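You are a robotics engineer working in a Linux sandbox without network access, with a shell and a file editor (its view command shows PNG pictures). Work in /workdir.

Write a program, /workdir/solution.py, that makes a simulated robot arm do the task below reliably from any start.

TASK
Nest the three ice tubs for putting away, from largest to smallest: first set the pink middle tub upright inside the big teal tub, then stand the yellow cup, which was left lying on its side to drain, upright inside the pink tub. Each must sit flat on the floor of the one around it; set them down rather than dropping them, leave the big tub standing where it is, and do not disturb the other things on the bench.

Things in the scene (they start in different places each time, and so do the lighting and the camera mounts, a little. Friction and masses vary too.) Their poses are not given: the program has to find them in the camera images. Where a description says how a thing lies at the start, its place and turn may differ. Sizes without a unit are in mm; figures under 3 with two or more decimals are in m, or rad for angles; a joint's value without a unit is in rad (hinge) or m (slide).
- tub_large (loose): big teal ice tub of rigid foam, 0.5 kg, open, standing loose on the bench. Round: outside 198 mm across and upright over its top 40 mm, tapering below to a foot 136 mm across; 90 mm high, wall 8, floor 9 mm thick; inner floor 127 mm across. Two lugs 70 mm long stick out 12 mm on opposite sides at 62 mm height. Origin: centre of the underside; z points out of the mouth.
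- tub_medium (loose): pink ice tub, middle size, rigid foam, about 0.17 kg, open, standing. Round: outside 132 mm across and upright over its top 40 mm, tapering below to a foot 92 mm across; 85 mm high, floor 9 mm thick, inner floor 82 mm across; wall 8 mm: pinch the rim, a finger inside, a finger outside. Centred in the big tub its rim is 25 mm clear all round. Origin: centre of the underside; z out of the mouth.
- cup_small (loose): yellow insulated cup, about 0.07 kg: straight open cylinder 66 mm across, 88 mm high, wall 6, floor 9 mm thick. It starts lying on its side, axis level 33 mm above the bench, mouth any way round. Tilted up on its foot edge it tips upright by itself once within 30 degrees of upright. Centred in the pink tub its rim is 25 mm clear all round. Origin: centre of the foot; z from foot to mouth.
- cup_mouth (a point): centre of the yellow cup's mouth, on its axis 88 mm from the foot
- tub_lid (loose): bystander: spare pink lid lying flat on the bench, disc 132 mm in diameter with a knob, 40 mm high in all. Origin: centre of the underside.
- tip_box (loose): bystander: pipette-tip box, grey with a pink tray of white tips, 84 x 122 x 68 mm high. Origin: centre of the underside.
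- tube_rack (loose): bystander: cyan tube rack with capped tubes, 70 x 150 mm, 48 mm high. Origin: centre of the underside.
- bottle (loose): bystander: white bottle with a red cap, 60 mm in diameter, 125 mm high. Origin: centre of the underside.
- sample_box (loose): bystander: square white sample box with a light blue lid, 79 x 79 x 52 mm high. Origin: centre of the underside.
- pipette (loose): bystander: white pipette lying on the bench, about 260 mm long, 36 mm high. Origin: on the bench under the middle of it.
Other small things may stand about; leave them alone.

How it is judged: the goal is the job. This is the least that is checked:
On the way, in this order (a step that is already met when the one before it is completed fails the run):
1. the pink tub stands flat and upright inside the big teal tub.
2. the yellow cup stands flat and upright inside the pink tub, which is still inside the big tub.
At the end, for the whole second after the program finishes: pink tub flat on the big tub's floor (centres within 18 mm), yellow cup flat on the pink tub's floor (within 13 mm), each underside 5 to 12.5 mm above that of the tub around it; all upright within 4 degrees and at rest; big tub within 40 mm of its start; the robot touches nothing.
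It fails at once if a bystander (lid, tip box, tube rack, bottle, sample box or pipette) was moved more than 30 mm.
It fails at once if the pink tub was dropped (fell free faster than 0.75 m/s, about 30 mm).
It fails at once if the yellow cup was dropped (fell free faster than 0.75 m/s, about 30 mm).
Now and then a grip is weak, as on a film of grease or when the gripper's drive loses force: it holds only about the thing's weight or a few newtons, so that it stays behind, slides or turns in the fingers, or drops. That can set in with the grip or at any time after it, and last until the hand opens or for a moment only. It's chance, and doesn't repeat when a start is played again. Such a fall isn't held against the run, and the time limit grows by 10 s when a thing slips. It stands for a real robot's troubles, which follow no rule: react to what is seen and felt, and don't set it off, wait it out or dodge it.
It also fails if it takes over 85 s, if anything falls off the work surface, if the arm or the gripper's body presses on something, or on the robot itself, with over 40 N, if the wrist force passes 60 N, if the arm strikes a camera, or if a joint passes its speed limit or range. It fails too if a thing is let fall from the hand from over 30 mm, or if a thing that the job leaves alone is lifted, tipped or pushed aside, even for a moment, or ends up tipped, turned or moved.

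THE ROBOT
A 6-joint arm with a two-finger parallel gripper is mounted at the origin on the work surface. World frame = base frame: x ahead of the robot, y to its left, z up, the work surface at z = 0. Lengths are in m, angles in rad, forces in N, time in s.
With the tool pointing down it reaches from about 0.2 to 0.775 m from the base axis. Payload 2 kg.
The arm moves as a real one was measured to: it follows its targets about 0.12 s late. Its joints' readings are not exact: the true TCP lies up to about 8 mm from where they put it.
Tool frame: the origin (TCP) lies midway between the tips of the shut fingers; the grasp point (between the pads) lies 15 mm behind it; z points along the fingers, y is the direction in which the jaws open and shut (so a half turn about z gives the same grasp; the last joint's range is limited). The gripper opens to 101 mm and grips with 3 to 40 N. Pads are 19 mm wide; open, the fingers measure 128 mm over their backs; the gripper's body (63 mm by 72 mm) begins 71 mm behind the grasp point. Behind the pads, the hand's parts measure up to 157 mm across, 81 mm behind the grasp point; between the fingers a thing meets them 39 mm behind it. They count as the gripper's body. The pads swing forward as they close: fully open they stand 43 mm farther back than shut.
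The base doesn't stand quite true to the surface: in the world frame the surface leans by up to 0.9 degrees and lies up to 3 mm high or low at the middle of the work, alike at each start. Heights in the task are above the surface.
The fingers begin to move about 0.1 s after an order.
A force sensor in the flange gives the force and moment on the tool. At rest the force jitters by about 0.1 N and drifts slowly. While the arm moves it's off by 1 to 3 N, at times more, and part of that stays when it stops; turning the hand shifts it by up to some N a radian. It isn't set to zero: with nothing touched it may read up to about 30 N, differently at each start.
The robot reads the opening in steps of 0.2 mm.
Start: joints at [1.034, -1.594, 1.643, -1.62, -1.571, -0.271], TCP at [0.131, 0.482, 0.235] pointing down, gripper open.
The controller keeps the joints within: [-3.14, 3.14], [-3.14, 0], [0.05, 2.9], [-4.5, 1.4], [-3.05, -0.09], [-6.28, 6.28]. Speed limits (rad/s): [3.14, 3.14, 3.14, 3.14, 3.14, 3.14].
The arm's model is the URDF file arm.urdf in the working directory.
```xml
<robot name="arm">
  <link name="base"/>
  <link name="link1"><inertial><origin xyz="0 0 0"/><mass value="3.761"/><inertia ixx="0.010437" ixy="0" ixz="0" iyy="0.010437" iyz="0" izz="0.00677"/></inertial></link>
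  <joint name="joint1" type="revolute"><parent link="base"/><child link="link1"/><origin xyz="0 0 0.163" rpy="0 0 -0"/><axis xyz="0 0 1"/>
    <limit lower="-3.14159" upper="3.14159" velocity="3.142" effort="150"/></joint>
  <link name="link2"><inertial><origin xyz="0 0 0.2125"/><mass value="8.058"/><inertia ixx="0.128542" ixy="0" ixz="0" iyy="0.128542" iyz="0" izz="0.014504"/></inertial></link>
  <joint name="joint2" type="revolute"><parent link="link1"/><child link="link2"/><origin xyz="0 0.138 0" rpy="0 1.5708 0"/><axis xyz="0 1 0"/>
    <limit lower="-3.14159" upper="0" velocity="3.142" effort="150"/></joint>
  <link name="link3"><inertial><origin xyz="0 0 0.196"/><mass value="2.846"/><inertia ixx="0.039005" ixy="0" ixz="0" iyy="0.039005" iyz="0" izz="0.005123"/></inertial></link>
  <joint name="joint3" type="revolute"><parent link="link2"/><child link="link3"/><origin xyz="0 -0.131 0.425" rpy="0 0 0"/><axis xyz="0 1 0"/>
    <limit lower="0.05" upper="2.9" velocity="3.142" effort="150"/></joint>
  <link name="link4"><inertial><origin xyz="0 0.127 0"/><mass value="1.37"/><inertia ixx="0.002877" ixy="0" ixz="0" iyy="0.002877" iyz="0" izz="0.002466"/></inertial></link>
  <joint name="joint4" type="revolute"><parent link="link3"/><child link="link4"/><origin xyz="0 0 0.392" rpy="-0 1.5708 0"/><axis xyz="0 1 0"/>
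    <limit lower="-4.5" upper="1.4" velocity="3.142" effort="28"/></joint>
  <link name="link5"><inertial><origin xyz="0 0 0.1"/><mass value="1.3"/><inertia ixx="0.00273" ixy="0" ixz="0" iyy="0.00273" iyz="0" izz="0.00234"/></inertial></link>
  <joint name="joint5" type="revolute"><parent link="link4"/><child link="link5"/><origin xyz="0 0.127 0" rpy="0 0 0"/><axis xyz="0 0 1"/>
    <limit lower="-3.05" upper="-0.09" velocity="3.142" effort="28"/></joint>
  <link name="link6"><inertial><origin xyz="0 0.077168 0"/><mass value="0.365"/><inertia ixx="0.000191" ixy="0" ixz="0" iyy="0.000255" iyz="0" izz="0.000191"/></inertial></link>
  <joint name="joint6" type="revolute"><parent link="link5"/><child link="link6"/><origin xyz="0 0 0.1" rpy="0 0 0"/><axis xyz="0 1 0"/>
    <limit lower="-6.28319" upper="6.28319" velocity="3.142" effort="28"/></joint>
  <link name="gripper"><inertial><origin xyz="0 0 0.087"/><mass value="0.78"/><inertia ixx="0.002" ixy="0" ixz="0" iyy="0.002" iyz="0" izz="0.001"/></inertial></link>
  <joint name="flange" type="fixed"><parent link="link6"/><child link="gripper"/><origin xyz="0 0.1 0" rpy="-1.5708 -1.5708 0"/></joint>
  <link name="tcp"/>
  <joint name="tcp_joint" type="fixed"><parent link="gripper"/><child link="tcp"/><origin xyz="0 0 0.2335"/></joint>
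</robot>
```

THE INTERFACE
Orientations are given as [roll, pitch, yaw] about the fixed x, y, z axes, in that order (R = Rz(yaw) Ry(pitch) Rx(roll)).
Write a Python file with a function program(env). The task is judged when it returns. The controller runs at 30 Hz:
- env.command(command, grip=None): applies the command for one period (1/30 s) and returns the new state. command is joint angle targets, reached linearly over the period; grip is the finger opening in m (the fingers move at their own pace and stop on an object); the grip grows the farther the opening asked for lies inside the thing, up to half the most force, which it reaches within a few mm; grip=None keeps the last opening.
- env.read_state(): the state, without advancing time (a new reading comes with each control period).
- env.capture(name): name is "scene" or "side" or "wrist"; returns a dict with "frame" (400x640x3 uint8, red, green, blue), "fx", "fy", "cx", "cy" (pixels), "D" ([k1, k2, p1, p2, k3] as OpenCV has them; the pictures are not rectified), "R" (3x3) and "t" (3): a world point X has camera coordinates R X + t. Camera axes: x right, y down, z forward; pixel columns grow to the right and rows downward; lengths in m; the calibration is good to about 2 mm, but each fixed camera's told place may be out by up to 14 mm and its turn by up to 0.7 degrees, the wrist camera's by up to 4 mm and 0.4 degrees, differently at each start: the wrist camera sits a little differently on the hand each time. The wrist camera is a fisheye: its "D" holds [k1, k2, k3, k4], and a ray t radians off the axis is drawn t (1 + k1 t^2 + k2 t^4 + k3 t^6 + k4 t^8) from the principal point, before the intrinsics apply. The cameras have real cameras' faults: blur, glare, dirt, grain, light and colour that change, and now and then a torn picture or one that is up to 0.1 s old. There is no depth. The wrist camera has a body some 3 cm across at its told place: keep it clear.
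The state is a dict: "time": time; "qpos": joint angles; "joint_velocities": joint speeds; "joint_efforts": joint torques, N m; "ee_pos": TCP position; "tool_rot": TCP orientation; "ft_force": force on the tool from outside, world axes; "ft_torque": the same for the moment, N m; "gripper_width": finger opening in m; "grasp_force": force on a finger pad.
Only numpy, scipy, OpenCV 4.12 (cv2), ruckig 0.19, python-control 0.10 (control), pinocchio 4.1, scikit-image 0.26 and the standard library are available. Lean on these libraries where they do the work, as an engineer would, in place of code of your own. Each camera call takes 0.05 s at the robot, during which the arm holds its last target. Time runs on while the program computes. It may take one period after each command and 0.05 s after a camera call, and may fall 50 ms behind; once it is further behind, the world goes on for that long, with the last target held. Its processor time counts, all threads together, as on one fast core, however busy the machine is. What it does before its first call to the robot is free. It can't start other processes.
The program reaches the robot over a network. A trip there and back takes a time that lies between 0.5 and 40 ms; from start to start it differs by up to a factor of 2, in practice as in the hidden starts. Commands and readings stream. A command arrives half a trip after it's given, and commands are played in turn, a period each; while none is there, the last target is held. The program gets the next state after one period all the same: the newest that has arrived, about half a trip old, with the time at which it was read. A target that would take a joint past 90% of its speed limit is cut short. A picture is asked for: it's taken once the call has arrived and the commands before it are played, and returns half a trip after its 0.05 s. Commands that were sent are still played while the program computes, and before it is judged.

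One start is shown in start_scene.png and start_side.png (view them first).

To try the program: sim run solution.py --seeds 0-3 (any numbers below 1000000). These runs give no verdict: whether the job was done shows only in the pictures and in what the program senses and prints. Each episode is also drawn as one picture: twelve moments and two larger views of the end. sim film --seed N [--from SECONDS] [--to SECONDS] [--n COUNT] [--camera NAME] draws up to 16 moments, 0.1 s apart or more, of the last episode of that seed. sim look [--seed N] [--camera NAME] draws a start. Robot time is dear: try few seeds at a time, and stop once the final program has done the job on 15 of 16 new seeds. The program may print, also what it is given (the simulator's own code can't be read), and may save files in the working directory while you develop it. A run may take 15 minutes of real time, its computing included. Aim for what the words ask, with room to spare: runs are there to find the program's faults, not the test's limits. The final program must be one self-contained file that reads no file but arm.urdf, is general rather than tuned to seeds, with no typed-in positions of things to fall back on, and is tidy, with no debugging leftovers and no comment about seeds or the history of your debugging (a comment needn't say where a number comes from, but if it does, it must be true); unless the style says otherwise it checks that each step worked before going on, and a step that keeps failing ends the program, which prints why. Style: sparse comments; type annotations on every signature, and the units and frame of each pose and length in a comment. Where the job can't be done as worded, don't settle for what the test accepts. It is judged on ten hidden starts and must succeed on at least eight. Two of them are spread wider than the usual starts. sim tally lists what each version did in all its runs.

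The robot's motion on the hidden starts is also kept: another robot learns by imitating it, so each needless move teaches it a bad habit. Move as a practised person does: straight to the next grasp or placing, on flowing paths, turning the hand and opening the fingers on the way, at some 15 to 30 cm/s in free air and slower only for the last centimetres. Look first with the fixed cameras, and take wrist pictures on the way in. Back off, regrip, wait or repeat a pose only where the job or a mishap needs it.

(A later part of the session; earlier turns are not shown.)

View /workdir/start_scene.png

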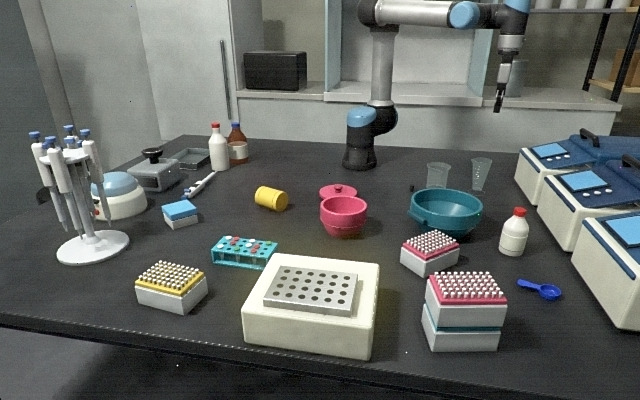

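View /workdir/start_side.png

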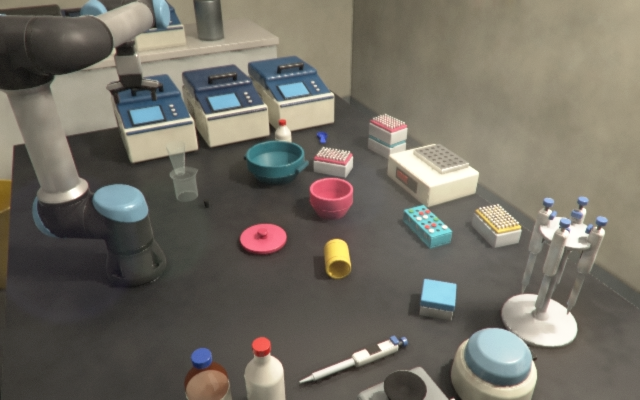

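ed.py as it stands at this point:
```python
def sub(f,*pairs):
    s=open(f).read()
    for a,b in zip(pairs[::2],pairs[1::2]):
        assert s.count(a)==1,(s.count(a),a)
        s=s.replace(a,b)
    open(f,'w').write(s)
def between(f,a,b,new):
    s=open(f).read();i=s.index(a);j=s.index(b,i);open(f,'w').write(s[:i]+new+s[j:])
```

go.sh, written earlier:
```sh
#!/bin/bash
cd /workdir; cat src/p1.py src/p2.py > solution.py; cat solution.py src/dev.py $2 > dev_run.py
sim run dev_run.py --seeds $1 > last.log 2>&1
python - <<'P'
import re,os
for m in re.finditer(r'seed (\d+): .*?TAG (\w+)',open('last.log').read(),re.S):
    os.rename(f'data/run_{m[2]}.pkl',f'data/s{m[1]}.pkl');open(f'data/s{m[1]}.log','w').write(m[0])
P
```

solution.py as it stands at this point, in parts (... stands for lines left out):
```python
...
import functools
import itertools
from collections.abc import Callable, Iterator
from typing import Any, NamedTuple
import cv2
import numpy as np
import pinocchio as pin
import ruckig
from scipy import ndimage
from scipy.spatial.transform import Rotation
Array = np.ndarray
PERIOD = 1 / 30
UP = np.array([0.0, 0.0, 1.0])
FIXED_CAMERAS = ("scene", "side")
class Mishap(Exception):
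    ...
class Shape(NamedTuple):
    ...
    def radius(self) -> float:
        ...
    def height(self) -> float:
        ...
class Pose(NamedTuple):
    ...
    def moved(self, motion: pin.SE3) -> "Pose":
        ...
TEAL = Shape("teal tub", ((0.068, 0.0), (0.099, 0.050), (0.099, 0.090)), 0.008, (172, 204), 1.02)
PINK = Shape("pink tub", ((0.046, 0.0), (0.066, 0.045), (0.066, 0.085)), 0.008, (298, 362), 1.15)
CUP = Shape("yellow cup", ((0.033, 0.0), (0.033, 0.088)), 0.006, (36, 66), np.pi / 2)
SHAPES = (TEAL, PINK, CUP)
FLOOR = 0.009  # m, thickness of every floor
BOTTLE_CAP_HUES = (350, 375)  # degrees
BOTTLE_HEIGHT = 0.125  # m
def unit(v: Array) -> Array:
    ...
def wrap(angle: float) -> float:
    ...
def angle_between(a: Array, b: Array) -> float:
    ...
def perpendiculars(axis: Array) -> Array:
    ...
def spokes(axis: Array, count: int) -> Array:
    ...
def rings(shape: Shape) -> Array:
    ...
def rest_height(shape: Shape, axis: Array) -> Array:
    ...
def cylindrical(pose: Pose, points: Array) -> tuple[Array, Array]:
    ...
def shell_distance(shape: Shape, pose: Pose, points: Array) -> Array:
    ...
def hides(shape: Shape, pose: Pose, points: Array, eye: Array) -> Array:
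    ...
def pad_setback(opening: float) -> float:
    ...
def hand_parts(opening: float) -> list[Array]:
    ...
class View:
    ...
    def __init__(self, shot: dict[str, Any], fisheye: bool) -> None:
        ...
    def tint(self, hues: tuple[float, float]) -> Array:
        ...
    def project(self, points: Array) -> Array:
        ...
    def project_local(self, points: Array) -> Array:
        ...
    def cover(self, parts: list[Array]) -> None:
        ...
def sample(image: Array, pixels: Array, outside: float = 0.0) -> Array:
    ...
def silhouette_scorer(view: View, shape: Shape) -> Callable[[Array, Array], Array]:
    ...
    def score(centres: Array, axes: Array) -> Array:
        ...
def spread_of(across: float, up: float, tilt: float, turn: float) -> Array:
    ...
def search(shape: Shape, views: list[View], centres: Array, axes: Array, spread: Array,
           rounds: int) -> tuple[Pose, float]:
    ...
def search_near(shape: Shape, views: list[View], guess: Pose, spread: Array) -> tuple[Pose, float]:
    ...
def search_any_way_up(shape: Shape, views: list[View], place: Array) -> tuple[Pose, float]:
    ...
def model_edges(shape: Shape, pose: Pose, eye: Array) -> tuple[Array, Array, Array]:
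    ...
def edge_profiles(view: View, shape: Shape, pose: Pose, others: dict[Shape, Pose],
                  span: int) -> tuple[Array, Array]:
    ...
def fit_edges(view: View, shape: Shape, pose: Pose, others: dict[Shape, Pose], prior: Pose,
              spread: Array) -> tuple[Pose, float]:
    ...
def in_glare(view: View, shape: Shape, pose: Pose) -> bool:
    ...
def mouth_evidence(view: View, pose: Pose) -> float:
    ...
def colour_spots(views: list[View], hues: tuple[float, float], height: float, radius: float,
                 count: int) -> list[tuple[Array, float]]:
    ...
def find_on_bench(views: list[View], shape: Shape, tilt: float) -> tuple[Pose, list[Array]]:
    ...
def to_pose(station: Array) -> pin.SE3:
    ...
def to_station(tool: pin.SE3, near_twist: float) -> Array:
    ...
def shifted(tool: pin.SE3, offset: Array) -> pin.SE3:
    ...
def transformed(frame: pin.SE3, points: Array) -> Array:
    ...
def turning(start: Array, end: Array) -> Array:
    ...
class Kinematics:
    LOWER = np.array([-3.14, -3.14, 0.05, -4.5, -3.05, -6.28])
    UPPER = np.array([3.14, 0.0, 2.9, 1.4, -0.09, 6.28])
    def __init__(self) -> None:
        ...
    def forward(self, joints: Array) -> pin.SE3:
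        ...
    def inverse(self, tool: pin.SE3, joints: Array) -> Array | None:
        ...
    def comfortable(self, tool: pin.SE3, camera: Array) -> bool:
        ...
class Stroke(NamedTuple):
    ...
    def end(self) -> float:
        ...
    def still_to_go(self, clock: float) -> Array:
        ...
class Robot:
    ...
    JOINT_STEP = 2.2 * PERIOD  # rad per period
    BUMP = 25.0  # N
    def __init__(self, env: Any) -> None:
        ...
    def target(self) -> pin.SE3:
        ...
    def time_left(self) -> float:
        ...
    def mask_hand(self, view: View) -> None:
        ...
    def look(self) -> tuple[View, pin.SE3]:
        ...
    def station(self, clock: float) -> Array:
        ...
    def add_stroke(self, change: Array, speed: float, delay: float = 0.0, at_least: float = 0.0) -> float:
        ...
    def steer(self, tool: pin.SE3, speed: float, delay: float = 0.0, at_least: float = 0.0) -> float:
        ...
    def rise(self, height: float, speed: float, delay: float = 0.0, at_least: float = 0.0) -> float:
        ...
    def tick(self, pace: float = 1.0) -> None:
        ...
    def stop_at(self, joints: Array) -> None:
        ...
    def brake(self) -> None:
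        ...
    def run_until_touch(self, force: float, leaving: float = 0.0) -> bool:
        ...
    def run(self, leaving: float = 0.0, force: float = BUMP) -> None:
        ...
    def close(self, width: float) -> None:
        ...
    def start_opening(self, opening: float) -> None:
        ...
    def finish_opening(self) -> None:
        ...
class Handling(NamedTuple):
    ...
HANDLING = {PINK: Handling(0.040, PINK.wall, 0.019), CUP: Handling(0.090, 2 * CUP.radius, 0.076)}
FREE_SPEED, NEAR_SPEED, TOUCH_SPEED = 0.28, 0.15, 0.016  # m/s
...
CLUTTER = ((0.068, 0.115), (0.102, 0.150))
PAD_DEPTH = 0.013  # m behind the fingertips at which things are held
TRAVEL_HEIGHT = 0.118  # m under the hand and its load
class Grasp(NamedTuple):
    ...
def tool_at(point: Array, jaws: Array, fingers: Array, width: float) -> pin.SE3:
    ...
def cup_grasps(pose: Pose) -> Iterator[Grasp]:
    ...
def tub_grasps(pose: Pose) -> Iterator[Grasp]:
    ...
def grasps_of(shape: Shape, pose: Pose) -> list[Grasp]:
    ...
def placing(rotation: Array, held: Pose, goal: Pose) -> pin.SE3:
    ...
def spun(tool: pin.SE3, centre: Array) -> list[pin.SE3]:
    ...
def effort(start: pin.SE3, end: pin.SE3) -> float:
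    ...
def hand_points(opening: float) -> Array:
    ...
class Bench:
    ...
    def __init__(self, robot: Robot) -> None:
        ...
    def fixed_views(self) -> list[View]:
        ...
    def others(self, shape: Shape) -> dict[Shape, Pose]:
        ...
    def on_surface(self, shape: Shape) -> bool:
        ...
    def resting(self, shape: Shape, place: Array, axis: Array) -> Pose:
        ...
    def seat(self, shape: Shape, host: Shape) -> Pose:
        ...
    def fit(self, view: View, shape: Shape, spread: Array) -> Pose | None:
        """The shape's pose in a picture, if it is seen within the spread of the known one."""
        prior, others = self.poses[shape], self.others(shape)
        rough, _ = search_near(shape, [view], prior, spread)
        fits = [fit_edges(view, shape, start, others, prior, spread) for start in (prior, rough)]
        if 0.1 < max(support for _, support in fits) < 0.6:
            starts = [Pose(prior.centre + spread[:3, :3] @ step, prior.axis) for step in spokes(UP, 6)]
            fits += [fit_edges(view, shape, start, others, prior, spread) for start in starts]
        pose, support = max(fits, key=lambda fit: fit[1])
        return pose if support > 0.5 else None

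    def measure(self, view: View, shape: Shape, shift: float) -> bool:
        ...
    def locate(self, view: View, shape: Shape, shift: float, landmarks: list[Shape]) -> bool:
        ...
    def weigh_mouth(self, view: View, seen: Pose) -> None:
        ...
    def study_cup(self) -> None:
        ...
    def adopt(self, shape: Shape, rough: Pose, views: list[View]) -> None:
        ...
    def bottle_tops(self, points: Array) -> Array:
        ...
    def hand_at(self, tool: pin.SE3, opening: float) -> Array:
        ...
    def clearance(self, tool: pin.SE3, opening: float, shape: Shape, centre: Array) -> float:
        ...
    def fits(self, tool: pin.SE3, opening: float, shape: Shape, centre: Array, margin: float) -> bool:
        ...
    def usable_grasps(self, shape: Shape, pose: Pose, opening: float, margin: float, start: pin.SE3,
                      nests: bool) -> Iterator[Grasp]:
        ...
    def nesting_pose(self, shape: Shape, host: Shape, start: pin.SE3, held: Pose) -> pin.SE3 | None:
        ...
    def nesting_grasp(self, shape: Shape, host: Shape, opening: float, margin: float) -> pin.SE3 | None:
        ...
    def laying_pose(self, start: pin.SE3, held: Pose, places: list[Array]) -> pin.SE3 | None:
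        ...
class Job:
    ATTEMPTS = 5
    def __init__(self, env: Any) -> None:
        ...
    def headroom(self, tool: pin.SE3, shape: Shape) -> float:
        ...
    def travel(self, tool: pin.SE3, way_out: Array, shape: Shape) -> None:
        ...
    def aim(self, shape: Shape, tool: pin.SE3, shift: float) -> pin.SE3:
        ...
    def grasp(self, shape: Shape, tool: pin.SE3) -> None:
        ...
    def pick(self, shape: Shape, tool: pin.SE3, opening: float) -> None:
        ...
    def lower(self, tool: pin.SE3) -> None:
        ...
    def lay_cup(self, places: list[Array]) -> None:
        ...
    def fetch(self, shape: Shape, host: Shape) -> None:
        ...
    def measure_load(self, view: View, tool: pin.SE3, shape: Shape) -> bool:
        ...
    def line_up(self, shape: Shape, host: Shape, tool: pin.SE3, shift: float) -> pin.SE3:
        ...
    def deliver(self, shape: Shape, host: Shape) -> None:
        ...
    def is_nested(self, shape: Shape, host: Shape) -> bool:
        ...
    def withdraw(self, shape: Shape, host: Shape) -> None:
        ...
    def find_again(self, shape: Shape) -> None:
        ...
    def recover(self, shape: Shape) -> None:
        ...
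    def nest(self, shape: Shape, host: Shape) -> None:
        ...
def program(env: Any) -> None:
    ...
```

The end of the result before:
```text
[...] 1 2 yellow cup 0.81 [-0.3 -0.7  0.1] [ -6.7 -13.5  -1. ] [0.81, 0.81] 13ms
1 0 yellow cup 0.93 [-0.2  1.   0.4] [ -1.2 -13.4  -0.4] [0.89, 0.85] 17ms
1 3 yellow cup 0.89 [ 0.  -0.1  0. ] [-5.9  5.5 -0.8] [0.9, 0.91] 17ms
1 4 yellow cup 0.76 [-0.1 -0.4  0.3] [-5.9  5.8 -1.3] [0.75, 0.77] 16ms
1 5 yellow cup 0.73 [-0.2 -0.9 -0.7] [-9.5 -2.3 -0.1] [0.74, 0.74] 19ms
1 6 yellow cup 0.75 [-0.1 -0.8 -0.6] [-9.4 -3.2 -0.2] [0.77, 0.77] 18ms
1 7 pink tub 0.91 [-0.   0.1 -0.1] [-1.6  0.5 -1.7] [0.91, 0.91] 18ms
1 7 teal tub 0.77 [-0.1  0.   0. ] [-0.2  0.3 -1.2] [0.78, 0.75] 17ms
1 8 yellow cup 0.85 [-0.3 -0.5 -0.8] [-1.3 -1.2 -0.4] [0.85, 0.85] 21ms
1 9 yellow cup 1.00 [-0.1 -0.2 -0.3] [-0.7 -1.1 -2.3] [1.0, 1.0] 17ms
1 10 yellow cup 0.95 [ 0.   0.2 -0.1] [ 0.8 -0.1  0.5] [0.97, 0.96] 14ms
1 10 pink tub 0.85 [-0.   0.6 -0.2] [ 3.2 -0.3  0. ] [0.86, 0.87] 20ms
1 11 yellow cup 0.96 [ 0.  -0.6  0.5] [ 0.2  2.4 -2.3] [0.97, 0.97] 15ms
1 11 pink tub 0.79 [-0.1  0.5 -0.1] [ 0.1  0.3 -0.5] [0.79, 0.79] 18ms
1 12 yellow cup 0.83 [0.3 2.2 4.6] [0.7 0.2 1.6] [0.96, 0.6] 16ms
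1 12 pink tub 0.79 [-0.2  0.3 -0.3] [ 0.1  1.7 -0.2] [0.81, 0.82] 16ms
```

```bash
cd /workdir; python -c "
from ed import *
sub('src/p2.py','support > 0.5 else','support > 0.45 else')"; ./go.sh 2-5; grep -v 'drawn\|printed' last.log | awk '!/mouth v/ || !/None/'
```

```text
seed 2: ran (19.37 s, 0.31 s of it while the program computed)
  peaks (forces smoothed over 0.04 s; joint_speed as a share of its limit): {'wrist_N': 11.18, 'joint_speed': 0.57}
    # travel 0.28-2.51 [0.63 0.38 0.12 0.01 0.   0.  ] 
    #  2.58 v3 pink tub [0.5514 0.2735 0.0409] d[ -9.3 -18.6  -1.6] tilt 0.0 da 0.0 sup [0.39, 0.87]
    #  3.10 v4 pink tub [0.5508 0.274  0.0391] d[-0.6  0.4 -1.8] tilt 0.1 da 0.0 sup [0.89, 0.88]
    # grasp 3.10-4.23 [ 0.61  0.36  0.05  0.03 -0.   -0.  ] w 0.0074 f 19.8
    # travel 4.23-6.43 [ 0.52 -0.27  0.17  0.13  0.    0.  ] 
    #  6.49 v5 pink tub [ 0.5176 -0.0558  0.1579] d[-4.1 -2.2  1. ] tilt 0.9 da 1.0 sup [0.99, 0.98]
    #  6.49 v5 teal tub [ 0.4928 -0.0933  0.0425] d[-19.  -18.   -2.5] tilt 0.0 da 0.0 sup [0.44, 0.87]
    #  7.10 v6 pink tub [ 0.4973 -0.0894  0.1421] d[ 0.2 -0.6  0.6] tilt 0.6 da 0.4 sup [0.97, 0.97]
    #  7.10 v6 teal tub [ 0.4928 -0.0935  0.042 ] d[-0.  -0.1 -0.6] tilt 0.0 da 0.0 sup [0.84, 0.84]
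    # lower 7.10-8.23 [ 0.51 -0.3   0.06  0.17  0.02  0.01] contact at 2.5 mm
    #  8.27 v1 yellow cup [ 0.3579 -0.309   0.0319] d[ 3.3  2.5 -1.1] tilt 90.0 da 5.9 sup [1.0, 1.0]
    #   mouth v1 1.05 (-1, 0.018, 16) axis [-0.8 -0.6 -0. ]
    #  8.27 v2 yellow cup [ 0.3528 -0.3137  0.0328] d[-1.8 -2.2 -0.2] tilt 90.0 da 0.4 sup [0.92, 0.92]
    #   mouth v2 1.26 (1, 0.134, 18) axis [-0.7 -0.7  0. ]
    #  8.27 v0 yellow cup [ 0.3358 -0.3472  0.0349] d[-18.8 -35.7   1.9] tilt 90.0 da 2.1 sup [0.43, 0.79]
    #   mouth v0 -0.20 (-1, 0.227, 7) axis [-0.8 -0.7 -0. ]
    #  8.32 v3 yellow cup [ 0.3322 -0.331   0.0349] d[-22.4 -19.5   1.9] tilt 90.0 da 0.8 sup [0.94, 0.97]
    #   mouth v3 1.42 (-1, 0.01, 19) axis [-0.7 -0.7 -0. ]
    #  8.32 v4 yellow cup [ 0.3418 -0.323   0.034 ] d[-12.8 -11.5   1. ] tilt 90.0 da 3.0 sup [0.93, 0.97]
    #  8.32 v5 yellow cup [ 0.3305 -0.3303  0.032 ] d[-24.1 -18.8  -1. ] tilt 90.0 da 2.8 sup [1.0, 1.0]
    #   mouth v5 1.98 (-1, 0.006, 25) axis [-0.8 -0.7 -0. ]
    #  8.37 v6 yellow cup [ 0.3301 -0.3306  0.0315] d[-24.5 -19.1  -1.5] tilt 90.0 da 1.5 sup [1.0, 1.0]
    #   mouth v6 2.00 (-1, 0.008, 26) axis [-0.8 -0.7 -0. ]
    #  9.06 v7 pink tub [ 0.4921 -0.0927  0.0494] d[-0.5  0.7 -1.6] tilt 0.7 da 0.8 sup [0.93, 0.94]
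    #  9.06 v7 teal tub [ 0.4937 -0.0924  0.0407] d[ 0.9  1.1 -1.3] tilt 0.0 da 0.0 sup [0.81, 0.79]
    # withdraw 8.43-9.06 [ 0.51 -0.3   0.11  0.17  0.02  0.01] 
    # travel 9.12-10.72 [ 0.47 -0.95  0.11  1.67 -0.79  0.  ] 
    #  10.78 v8 yellow cup [ 0.3355 -0.3292  0.0293] d[-19.1 -17.7  -3.7] tilt 90.0 da 0.4 sup [0.59, 1.0]
    #  11.61 v9 yellow cup [ 0.3364 -0.329   0.0276] d[ 0.9  0.2 -1.7] tilt 90.0 da 0.0 sup [0.95, 0.95]
    #   mouth v9 -1.36 (1, 0.01, 19) axis [-0.8 -0.7 -0. ]
    # grasp 11.61-12.68 [ 0.47 -0.79  0.01  1.51 -0.79  0.  ] w 0.0646 f 24.7
    # travel 12.68-15.24 [ 0.5  -0.22  0.17  1.47  0.79  0.  ] 
    #  15.31 v10 yellow cup [ 0.487  -0.1103  0.1605] d[ 0.2 -2.   1.4] tilt 4.9 da 0.6 sup [0.98, 0.98]
    #  15.31 v10 pink tub [ 0.4957 -0.095   0.0518] d[ 3.6 -2.3  2.5] tilt 0.8 da 0.1 sup [0.91, 0.92]
    #  15.84 v11 yellow cup [ 0.4945 -0.0952  0.1486] d[-0.  -0.3 -0.3] tilt 0.5 da 0.3 sup [0.97, 0.97]
    #  15.84 v11 pink tub [ 0.4963 -0.0945  0.0525] d[0.5 0.5 0.6] tilt 0.6 da 0.3 sup [0.81, 0.81]
    # lower 15.84-17.04 [ 0.5  -0.22  0.07  1.46  0.77  0.  ] contact at 0.9 mm
    #  17.87 v12 yellow cup [ 0.4962 -0.095   0.0628] d[-0.1 -0.4 -1. ] tilt 0.3 da 0.3 sup [0.71, 0.72]
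    #   mouth v12 1.01 (1, 0.075, 28) axis [-0.  0.  1.]
    #  17.87 v12 pink tub [ 0.4958 -0.0943  0.0524] d[-0.5  0.2 -0.1] tilt 0.7 da 0.1 sup [0.78, 0.46]
    # withdraw 17.24-17.87 [ 0.5  -0.22  0.12  1.46  0.77  0.  ] 
    Done: the three tubs are nested.
    TAG 8e57edfb end 18.1
seed 3: ran (23.68 s, 0.26 s of it while the program computed)
  peaks (forces smoothed over 0.04 s; joint_speed as a share of its limit): {'wrist_N': 8.26, 'joint_speed': 0.57}
    # travel 0.26-4.79 [ 0.65 -0.73  0.12 -0.05  0.    0.  ] 
    #  4.85 v3 pink tub [ 0.5208 -0.3904  0.0431] d[-6.3  1.6  0.6] tilt 0.0 da 0.0 sup [0.93, 0.91]
    #  5.38 v4 pink tub [ 0.5209 -0.3898  0.0423] d[ 0.2  0.6 -0.8] tilt 0.0 da 0.0 sup [0.86, 0.85]
    # grasp 5.38-6.52 [ 0.64 -0.74  0.06 -0.05 -0.    0.  ] w 0.0078 f 19.8
    # travel 6.52-10.15 [ 0.61  0.49  0.17  0.04 -0.    0.  ] 
    #  10.22 v5 pink tub [0.5326 0.3185 0.1605] d[4.7 0.2 0.4] tilt 0.7 da 0.8 sup [0.91, 0.93]
    #  10.22 v5 teal tub [0.5079 0.3418 0.0431] d[-3.6  0.1 -1.9] tilt 0.0 da 0.0 sup [0.89, 0.89]
    #  10.74 v6 pink tub [0.5109 0.3416 0.144 ] d[ 0.4 -0.3  0.5] tilt 0.5 da 0.3 sup [0.92, 0.91]
    #  10.74 v6 teal tub [0.508  0.3417 0.0416] d[ 0.1 -0.1 -1.4] tilt 0.0 da 0.0 sup [0.87, 0.87]
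    # lower 10.74-11.81 [0.61 0.49 0.06 0.03 0.02 0.01] contact at 3.6 mm
    #  11.84 v1 yellow cup [0.54   0.1016 0.0321] d[ 3.4  4.3 -0.9] tilt 90.0 da 5.6 sup [0.85, 0.85]
    #   mouth v1 0.47 (1, 0.105, 10) axis [ 0.5  0.9 -0. ]
    #  11.84 v2 yellow cup [0.5301 0.0806 0.0317] d[ -6.4 -16.8  -1.3] tilt 90.0 da 5.5 sup [0.85, 0.85]
    #   mouth v2 0.23 (-1, 0.038, 18) axis [ 0.5  0.9 -0. ]
    #  11.84 v0 yellow cup [0.531  0.0906 0.0331] d[-5.5 -6.7  0.1] tilt 90.0 da 4.3 sup [0.91, 0.92]
    #   mouth v0 0.22 (1, 0.143, 7) axis [ 0.5  0.9 -0. ]
    #  11.89 v3 yellow cup [0.5306 0.1033 0.033 ] d[-6.   5.9 -0. ] tilt 90.0 da 1.4 sup [0.96, 0.96]
    #   mouth v3 1.20 (-1, 0.019, 19) axis [ 0.5  0.9 -0. ]
    #  11.89 v4 yellow cup [0.5314 0.1035 0.0329] d[-5.1  6.2 -0.1] tilt 90.0 da 0.2 sup [0.97, 0.97]
    #   mouth v4 1.47 (-1, 0.015, 20) axis [ 0.5  0.9 -0. ]
    #  11.89 v5 yellow cup [0.5294 0.0951 0.0335] d[-7.2 -2.3  0.5] tilt 90.0 da 0.3 sup [0.77, 0.77]
    #   mouth v5 -1.15 (1, 0.023, 22) axis [0.5 0.9 0. ]
    #  11.95 v6 yellow cup [0.5289 0.0945 0.0328] d[-7.6 -2.9 -0.2] tilt 90.0 da 0.2 sup [0.75, 0.76]
    #   mouth v6 -0.19 (1, 0.041, 25) axis [0.5 0.9 0. ]
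    #  12.61 v7 pink tub [0.5069 0.3411 0.0513] d[-1.  -0.5 -0.4] tilt 1.0 da 1.0 sup [0.88, 0.88]
    #  12.61 v7 teal tub [0.5085 0.3418 0.0417] d[0.4 0.1 0. ] tilt 0.0 da 0.0 sup [0.92, 0.92]
    # withdraw 11.98-12.61 [0.61 0.49 0.11 0.03 0.02 0.01] 
    # travel 12.67-14.77 [ 0.62  0.32  0.11 -2.38 -0.79  0.  ] 
    #  14.83 v8 yellow cup [0.5308 0.0948 0.0344] d[-5.8 -2.5  1.4] tilt 90.0 da 0.0 sup [0.82, 0.82]
    #   mouth v8 -0.67 (1, 0.03, 21) axis [ 0.5  0.9 -0. ]
    #  15.80 v9 yellow cup [0.5305 0.0947 0.0339] d[-0.3 -0.1 -0.6] tilt 90.0 da 0.2 sup [1.0, 1.0]
    #   mouth v9 0.48 (1, 0.063, 20) axis [0.5 0.9 0. ]
    # grasp 15.80-16.87 [ 0.54  0.19  0.02 -2.25 -0.79  0.  ] w 0.0646 f 22.8
    # travel 16.87-19.43 [ 0.62  0.62  0.17 -2.15  0.79  0.  ] 
    #  19.49 v10 yellow cup [0.5108 0.3285 0.1585] d[-0.   2.2 -1.5] tilt 5.7 da 0.8 sup [0.98, 0.98]
    #  19.49 v10 pink tub [0.5034 0.3401 0.0493] d[-3.5 -1.  -2.1] tilt 0.9 da 0.3 sup [0.83, 0.81]
    #  20.02 v11 yellow cup [0.5044 0.3422 0.1459] d[-0.2  1.  -0.7] tilt 0.7 da 0.4 sup [0.94, 0.94]
    #  20.02 v11 pink tub [0.5033 0.3391 0.0488] d[-0.1 -0.9 -0.5] tilt 1.0 da 0.4 sup [0.83, 0.83]
    # lower 20.02-21.35 [ 0.62  0.61  0.07 -2.15  0.81  0.  ] contact at -1.4 mm
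    #  22.18 v12 yellow cup [0.5037 0.3373 0.0552] d[ 0.5 -1.9 -2.7] tilt 0.3 da 0.3 sup [0.82, 0.61]
    #   mouth v12 2.00 (1, 0.153, 27) axis [-0.  0.  1.]
    #  22.18 v12 pink tub [0.5036 0.3403 0.0486] d[ 0.3  1.2 -0.2] tilt 0.6 da 0.4 sup [0.82, 0.82]
    # withdraw 21.55-22.18 [ 0.62  0.61  0.12 -2.15  0.81  0.  ] 
    Done: the three tubs are nested.
    TAG fbb468af end 22.4
seed 4: ran (18.71 s, 0.2 s of it while the program computed)
  peaks (forces smoothed over 0.04 s; joint_speed as a share of its limit): {'wrist_N': 12.64, 'joint_speed': 0.51}
    # travel 0.27-2.17 [ 0.48  0.41  0.12 -0.02  0.    0.  ] 
    #  2.23 v3 pink tub [0.4354 0.2472 0.037 ] d[16.1 -3.6 -5.5] tilt 0.0 da 0.0 sup [0.42, 0.88]
    #  2.76 v4 pink tub [0.4355 0.2476 0.0361] d[ 0.1  0.4 -0.8] tilt 0.1 da 0.0 sup [0.91, 0.91]
    # grasp 2.76-3.89 [ 0.5   0.39  0.05 -0.   -0.   -0.  ] w 0.0086 f 17.3
    # travel 3.89-5.53 [ 0.59  0.05  0.17  0.08 -0.    0.  ] 
    #  5.58 v5 pink tub [0.5687 0.1137 0.1544] d[ 2.4 -1.8  0.5] tilt 0.5 da 0.5 sup [0.95, 0.94]
    #  5.58 v5 teal tub [0.5979 0.0851 0.0399] d[15.3 -5.7 -5.1] tilt 0.0 da 0.0 sup [0.37, 0.79]
    #  6.11 v6 pink tub [0.5939 0.086  0.14  ] d[ 0.4 -0.4  0.5] tilt 0.4 da 0.3 sup [0.97, 0.97]
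    #  6.11 v6 teal tub [0.598  0.0856 0.0385] d[ 0.2  0.5 -1.4] tilt 0.0 da 0.0 sup [0.87, 0.85]
    # lower 6.11-7.21 [0.6  0.04 0.06 0.09 0.01 0.  ] contact at 3.1 mm
    #  7.24 v1 yellow cup [ 0.4799 -0.2305  0.034 ] d[-12.4  -2.9   1. ] tilt 90.0 da 2.0 sup [0.82, 0.82]
    #   mouth v1 -0.48 (1, 0.031, 18) axis [0.8 0.6 0. ]
    #  7.24 v2 yellow cup [ 0.4957 -0.2238  0.033 ] d[ 3.4  3.8 -0. ] tilt 90.0 da 0.5 sup [0.94, 0.94]
    #   mouth v2 1.18 (1, 0.176, 17) axis [-0.8 -0.6 -0. ]
    #  7.24 v0 yellow cup [ 0.5034 -0.2306  0.0329] d[11.1 -3.  -0.1] tilt 90.0 da 8.1 sup [0.86, 0.85]
    #  7.29 v3 yellow cup [ 0.5027 -0.2257  0.0296] d[10.4  1.8 -3.4] tilt 90.0 da 3.3 sup [0.98, 0.98]
    #   mouth v3 0.43 (-1, 0.028, 14) axis [-0.8 -0.6 -0. ]
    #  7.29 v4 yellow cup [ 0.5025 -0.2255  0.0296] d[10.2  2.  -3.4] tilt 90.0 da 1.8 sup [0.97, 0.97]
    #   mouth v4 0.49 (-1, 0.03, 17) axis [-0.8 -0.6 -0. ]
    #  7.29 v5 yellow cup [ 0.5027 -0.2237  0.0307] d[10.4  3.9 -2.3] tilt 90.0 da 0.4 sup [1.0, 1.0]
    #   mouth v5 0.23 (-1, 0.039, 22) axis [-0.8 -0.6 -0. ]
    #  7.29 v6 yellow cup [ 0.5025 -0.2242  0.0304] d[10.2  3.4 -2.6] tilt 90.0 da 0.1 sup [1.0, 1.0]
    #   mouth v6 0.37 (-1, 0.037, 25) axis [-0.8 -0.6 -0. ]
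    #  8.02 v7 pink tub [0.5965 0.0862 0.0473] d[-1.4  0.6 -0.8] tilt 0.7 da 0.7 sup [0.9, 0.89]
    #  8.02 v7 teal tub [0.5982 0.0859 0.0385] d[ 0.2  0.2 -0. ] tilt 0.0 da 0.0 sup [0.9, 0.91]
    # withdraw 7.39-8.02 [0.6  0.04 0.11 0.09 0.01 0.  ] 
    # travel 8.07-9.74 [ 0.5  -0.61  0.11  1.21 -0.79  0.  ] 
    #  9.81 v8 yellow cup [ 0.505  -0.2204  0.0289] d[12.7  7.2 -4.1] tilt 90.0 da 0.7 sup [0.88, 0.88]
    #   mouth v8 0.49 (1, 0.065, 18) axis [-0.8 -0.6  0. ]
    #  10.81 v9 yellow cup [ 0.5063 -0.2198  0.0277] d[ 1.4  0.6 -1.2] tilt 90.0 da 0.2 sup [1.0, 1.0]
    #   mouth v9 1.29 (1, 0.106, 20) axis [-0.8 -0.6  0. ]
    # grasp 10.81-11.88 [ 0.55 -0.42  0.01  1.03 -0.79 -0.  ] w 0.0646 f 25.2
    # travel 11.88-14.44 [0.59 0.12 0.16 1.01 0.79 0.  ] 
    #  14.51 v10 yellow cup [0.5957 0.0674 0.1552] d[-0.7 -0.9 -1.7] tilt 5.8 da 0.7 sup [0.99, 0.99]
    #  14.51 v10 pink tub [0.5962 0.0863 0.0481] d[-0.3  0.2  0.8] tilt 0.9 da 1.3 sup [0.92, 0.93]
    #  15.04 v11 yellow cup [0.5962 0.0858 0.1448] d[ 0.1 -0.2  0.1] tilt 0.7 da 0.5 sup [1.0, 1.0]
    #  15.04 v11 pink tub [0.5966 0.0861 0.0486] d[ 0.3 -0.2  0.5] tilt 0.9 da 0.0 sup [0.84, 0.83]
    # lower 15.04-16.38 [0.59 0.12 0.07 1.01 0.81 0.  ] contact at -1.2 mm
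    #  17.20 v12 yellow cup [0.5979 0.0881 0.0562] d[ 1.3  2.1 -1.7] tilt 0.2 da 0.2 sup [0.85, 0.8]
    #   mouth v12 2.00 (1, 0.151, 27) axis [-0.  0.  1.]
    #  17.20 v12 pink tub [0.5958 0.0849 0.0485] d[-0.8 -1.2 -0.1] tilt 0.3 da 0.9 sup [0.84, 0.85]
    # withdraw 16.57-17.20 [0.59 0.12 0.12 1.01 0.81 0.  ] 
    Done: the three tubs are nested.
    TAG 4bd9d491 end 17.4
seed 5: ran (20.87 s, 0.39 s of it while the program computed)
  peaks (forces smoothed over 0.04 s; joint_speed as a share of its limit): {'wrist_N': 7.13, 'joint_speed': 0.52}
    # travel 0.27-2.97 [ 0.55  0.03  0.12 -0.03  0.    0.  ] 
    #  3.02 v3 pink tub [0.5552 0.0691 0.0396] d[ 8.6 -7.9 -2.9] tilt 0.0 da 0.0 sup [0.77, 0.77]
    #  3.55 v4 pink tub [0.5556 0.0698 0.0381] d[ 0.4  0.7 -1.5] tilt 0.0 da 0.0 sup [0.77, 0.77]
    # grasp 3.55-4.65 [ 0.56  0.01  0.05 -0.01 -0.   -0.  ] w 0.0088 f 16.4
    # travel 4.65-6.82 [ 0.56 -0.62  0.17  0.1   0.    0.  ] 
    #  6.88 v5 pink tub [ 0.4987 -0.2543  0.1558] d[ 1.1 -3.4 -0.1] tilt 1.4 da 1.4 sup [0.84, 0.67]
    #  6.93 v5 teal tub [ 0.4847 -0.2744  0.0406] d[-1.2 -2.  -4.4] tilt 0.0 da 0.0 sup [0.86, 0.86]
    #  7.46 v6 pink tub [ 0.4854 -0.2757  0.1414] d[-0.  -0.8  0.8] tilt 0.7 da 0.3 sup [0.86, 0.86]
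    #  7.46 v6 teal tub [ 0.4846 -0.2743  0.0395] d[-0.1  0.1 -1. ] tilt 0.0 da 0.0 sup [0.84, 0.83]
    # lower 7.46-8.64 [ 0.56 -0.62  0.06  0.1   0.03  0.01] contact at 2.6 mm
    #  8.68 v1 yellow cup [0.4627 0.2028 0.033 ] d[-1.4 -2.6 -0. ] tilt 90.0 da 4.6 sup [0.94, 0.94]
    #   mouth v1 1.37 (1, 0.146, 19) axis [1.  0.1 0. ]
    #  8.68 v2 yellow cup [0.4724 0.2316 0.0342] d[ 8.3 26.1  1.2] tilt 90.0 da 1.5 sup [0.98, 0.98]
    #   mouth v2 0.07 (-1, 0.036, 8) axis [ 1.   0.2 -0. ]
    #  8.68 v0 yellow cup [0.4745 0.2026 0.0309] d[10.4 -2.8 -2.1] tilt 90.0 da 3.1 sup [1.0, 1.0]
    #   mouth v0 0.26 (-1, 0.026, 10) axis [1.  0.1 0. ]
    #  8.73 v3 yellow cup [0.4761 0.2031 0.0303] d[12.  -2.3 -2.7] tilt 90.0 da 0.7 sup [0.83, 0.83]
    #   mouth v3 0.23 (1, 0.061, 12) axis [ 1.   0.1 -0. ]
    #  8.73 v4 yellow cup [0.4766 0.2049 0.0293] d[12.5 -0.6 -3.7] tilt 90.0 da 2.8 sup [0.85, 0.84]
    #   mouth v4 0.11 (1, 0.055, 10) axis [ 1.   0.2 -0. ]
    #  8.73 v5 yellow cup [0.4763 0.2032 0.031 ] d[12.2 -2.2 -2. ] tilt 90.0 da 1.6 sup [0.93, 0.93]
    #  8.79 v6 yellow cup [0.4761 0.2021 0.0309] d[12.  -3.4 -2.1] tilt 90.0 da 0.2 sup [0.93, 0.93]
    #  9.46 v7 pink tub [ 0.4838 -0.2736  0.0481] d[-0.8  0.7 -0.6] tilt 0.6 da 0.6 sup [0.92, 0.92]
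    #  9.46 v7 teal tub [ 0.4852 -0.274   0.0395] d[ 0.6  0.2 -0.1] tilt 0.0 da 0.0 sup [0.83, 0.83]
    # withdraw 8.82-9.46 [ 0.56 -0.62  0.11  0.1   0.03  0.01] 
    # travel 9.53-11.93 [ 0.61  0.37  0.11  2.92 -0.79  0.  ] 
    #  11.98 v8 yellow cup [0.4685 0.2061 0.0323] d[ 4.4  0.7 -0.7] tilt 90.0 da 2.3 sup [0.81, 0.82]
    #   mouth v8 1.13 (1, 0.093, 21) axis [ 1.   0.1 -0. ]
    #  12.88 v9 yellow cup [0.4675 0.2054 0.0306] d[-1.  -0.8 -1.7] tilt 90.0 da 0.1 sup [0.99, 0.99]
    #   mouth v9 0.93 (1, 0.086, 19) axis [ 1.   0.1 -0. ]
    # grasp 12.88-13.95 [ 0.52  0.41  0.01  2.84 -0.79  0.  ] w 0.0646 f 22.5
    # travel 13.95-16.68 [ 0.57 -0.53  0.17  2.73  0.79  0.  ] 
    #  16.74 v10 yellow cup [ 0.4932 -0.2506  0.1574] d[0.6 0.7 0.2] tilt 4.3 da 0.1 sup [0.93, 0.94]
    #  16.74 v10 pink tub [ 0.4821 -0.2682  0.0463] d[-1.7  5.4 -1.7] tilt 0.4 da 1.0 sup [0.76, 0.72]
    #  17.27 v11 yellow cup [ 0.4834 -0.2706  0.1433] d[ 0.6 -0.8 -0.9] tilt 0.4 da 0.3 sup [0.98, 0.98]
    #  17.27 v11 pink tub [ 0.4828 -0.2682  0.0456] d[ 0.7 -0.  -0.7] tilt 0.4 da 0.2 sup [0.85, 0.84]
    # lower 17.27-18.53 [ 0.57 -0.52  0.07  2.73  0.79  0.  ] contact at -0.2 mm
    #  19.36 v12 yellow cup [ 0.4823 -0.2671  0.0555] d[-0.6  1.1 -0.4] tilt 0.2 da 0.2 sup [0.88, 0.66]
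    #   mouth v12 1.84 (1, 0.113, 27) axis [-0.  0.  1.]
    #  19.36 v12 pink tub [ 0.4833 -0.2685  0.0457] d[ 0.5 -0.3  0. ] tilt 0.5 da 0.1 sup [0.8, 0.81]
    # withdraw 18.73-19.36 [ 0.57 -0.52  0.12  2.73  0.79  0.  ] 
    Done: the three tubs are nested.
    TAG a1675bde end 19.6
4 run
```

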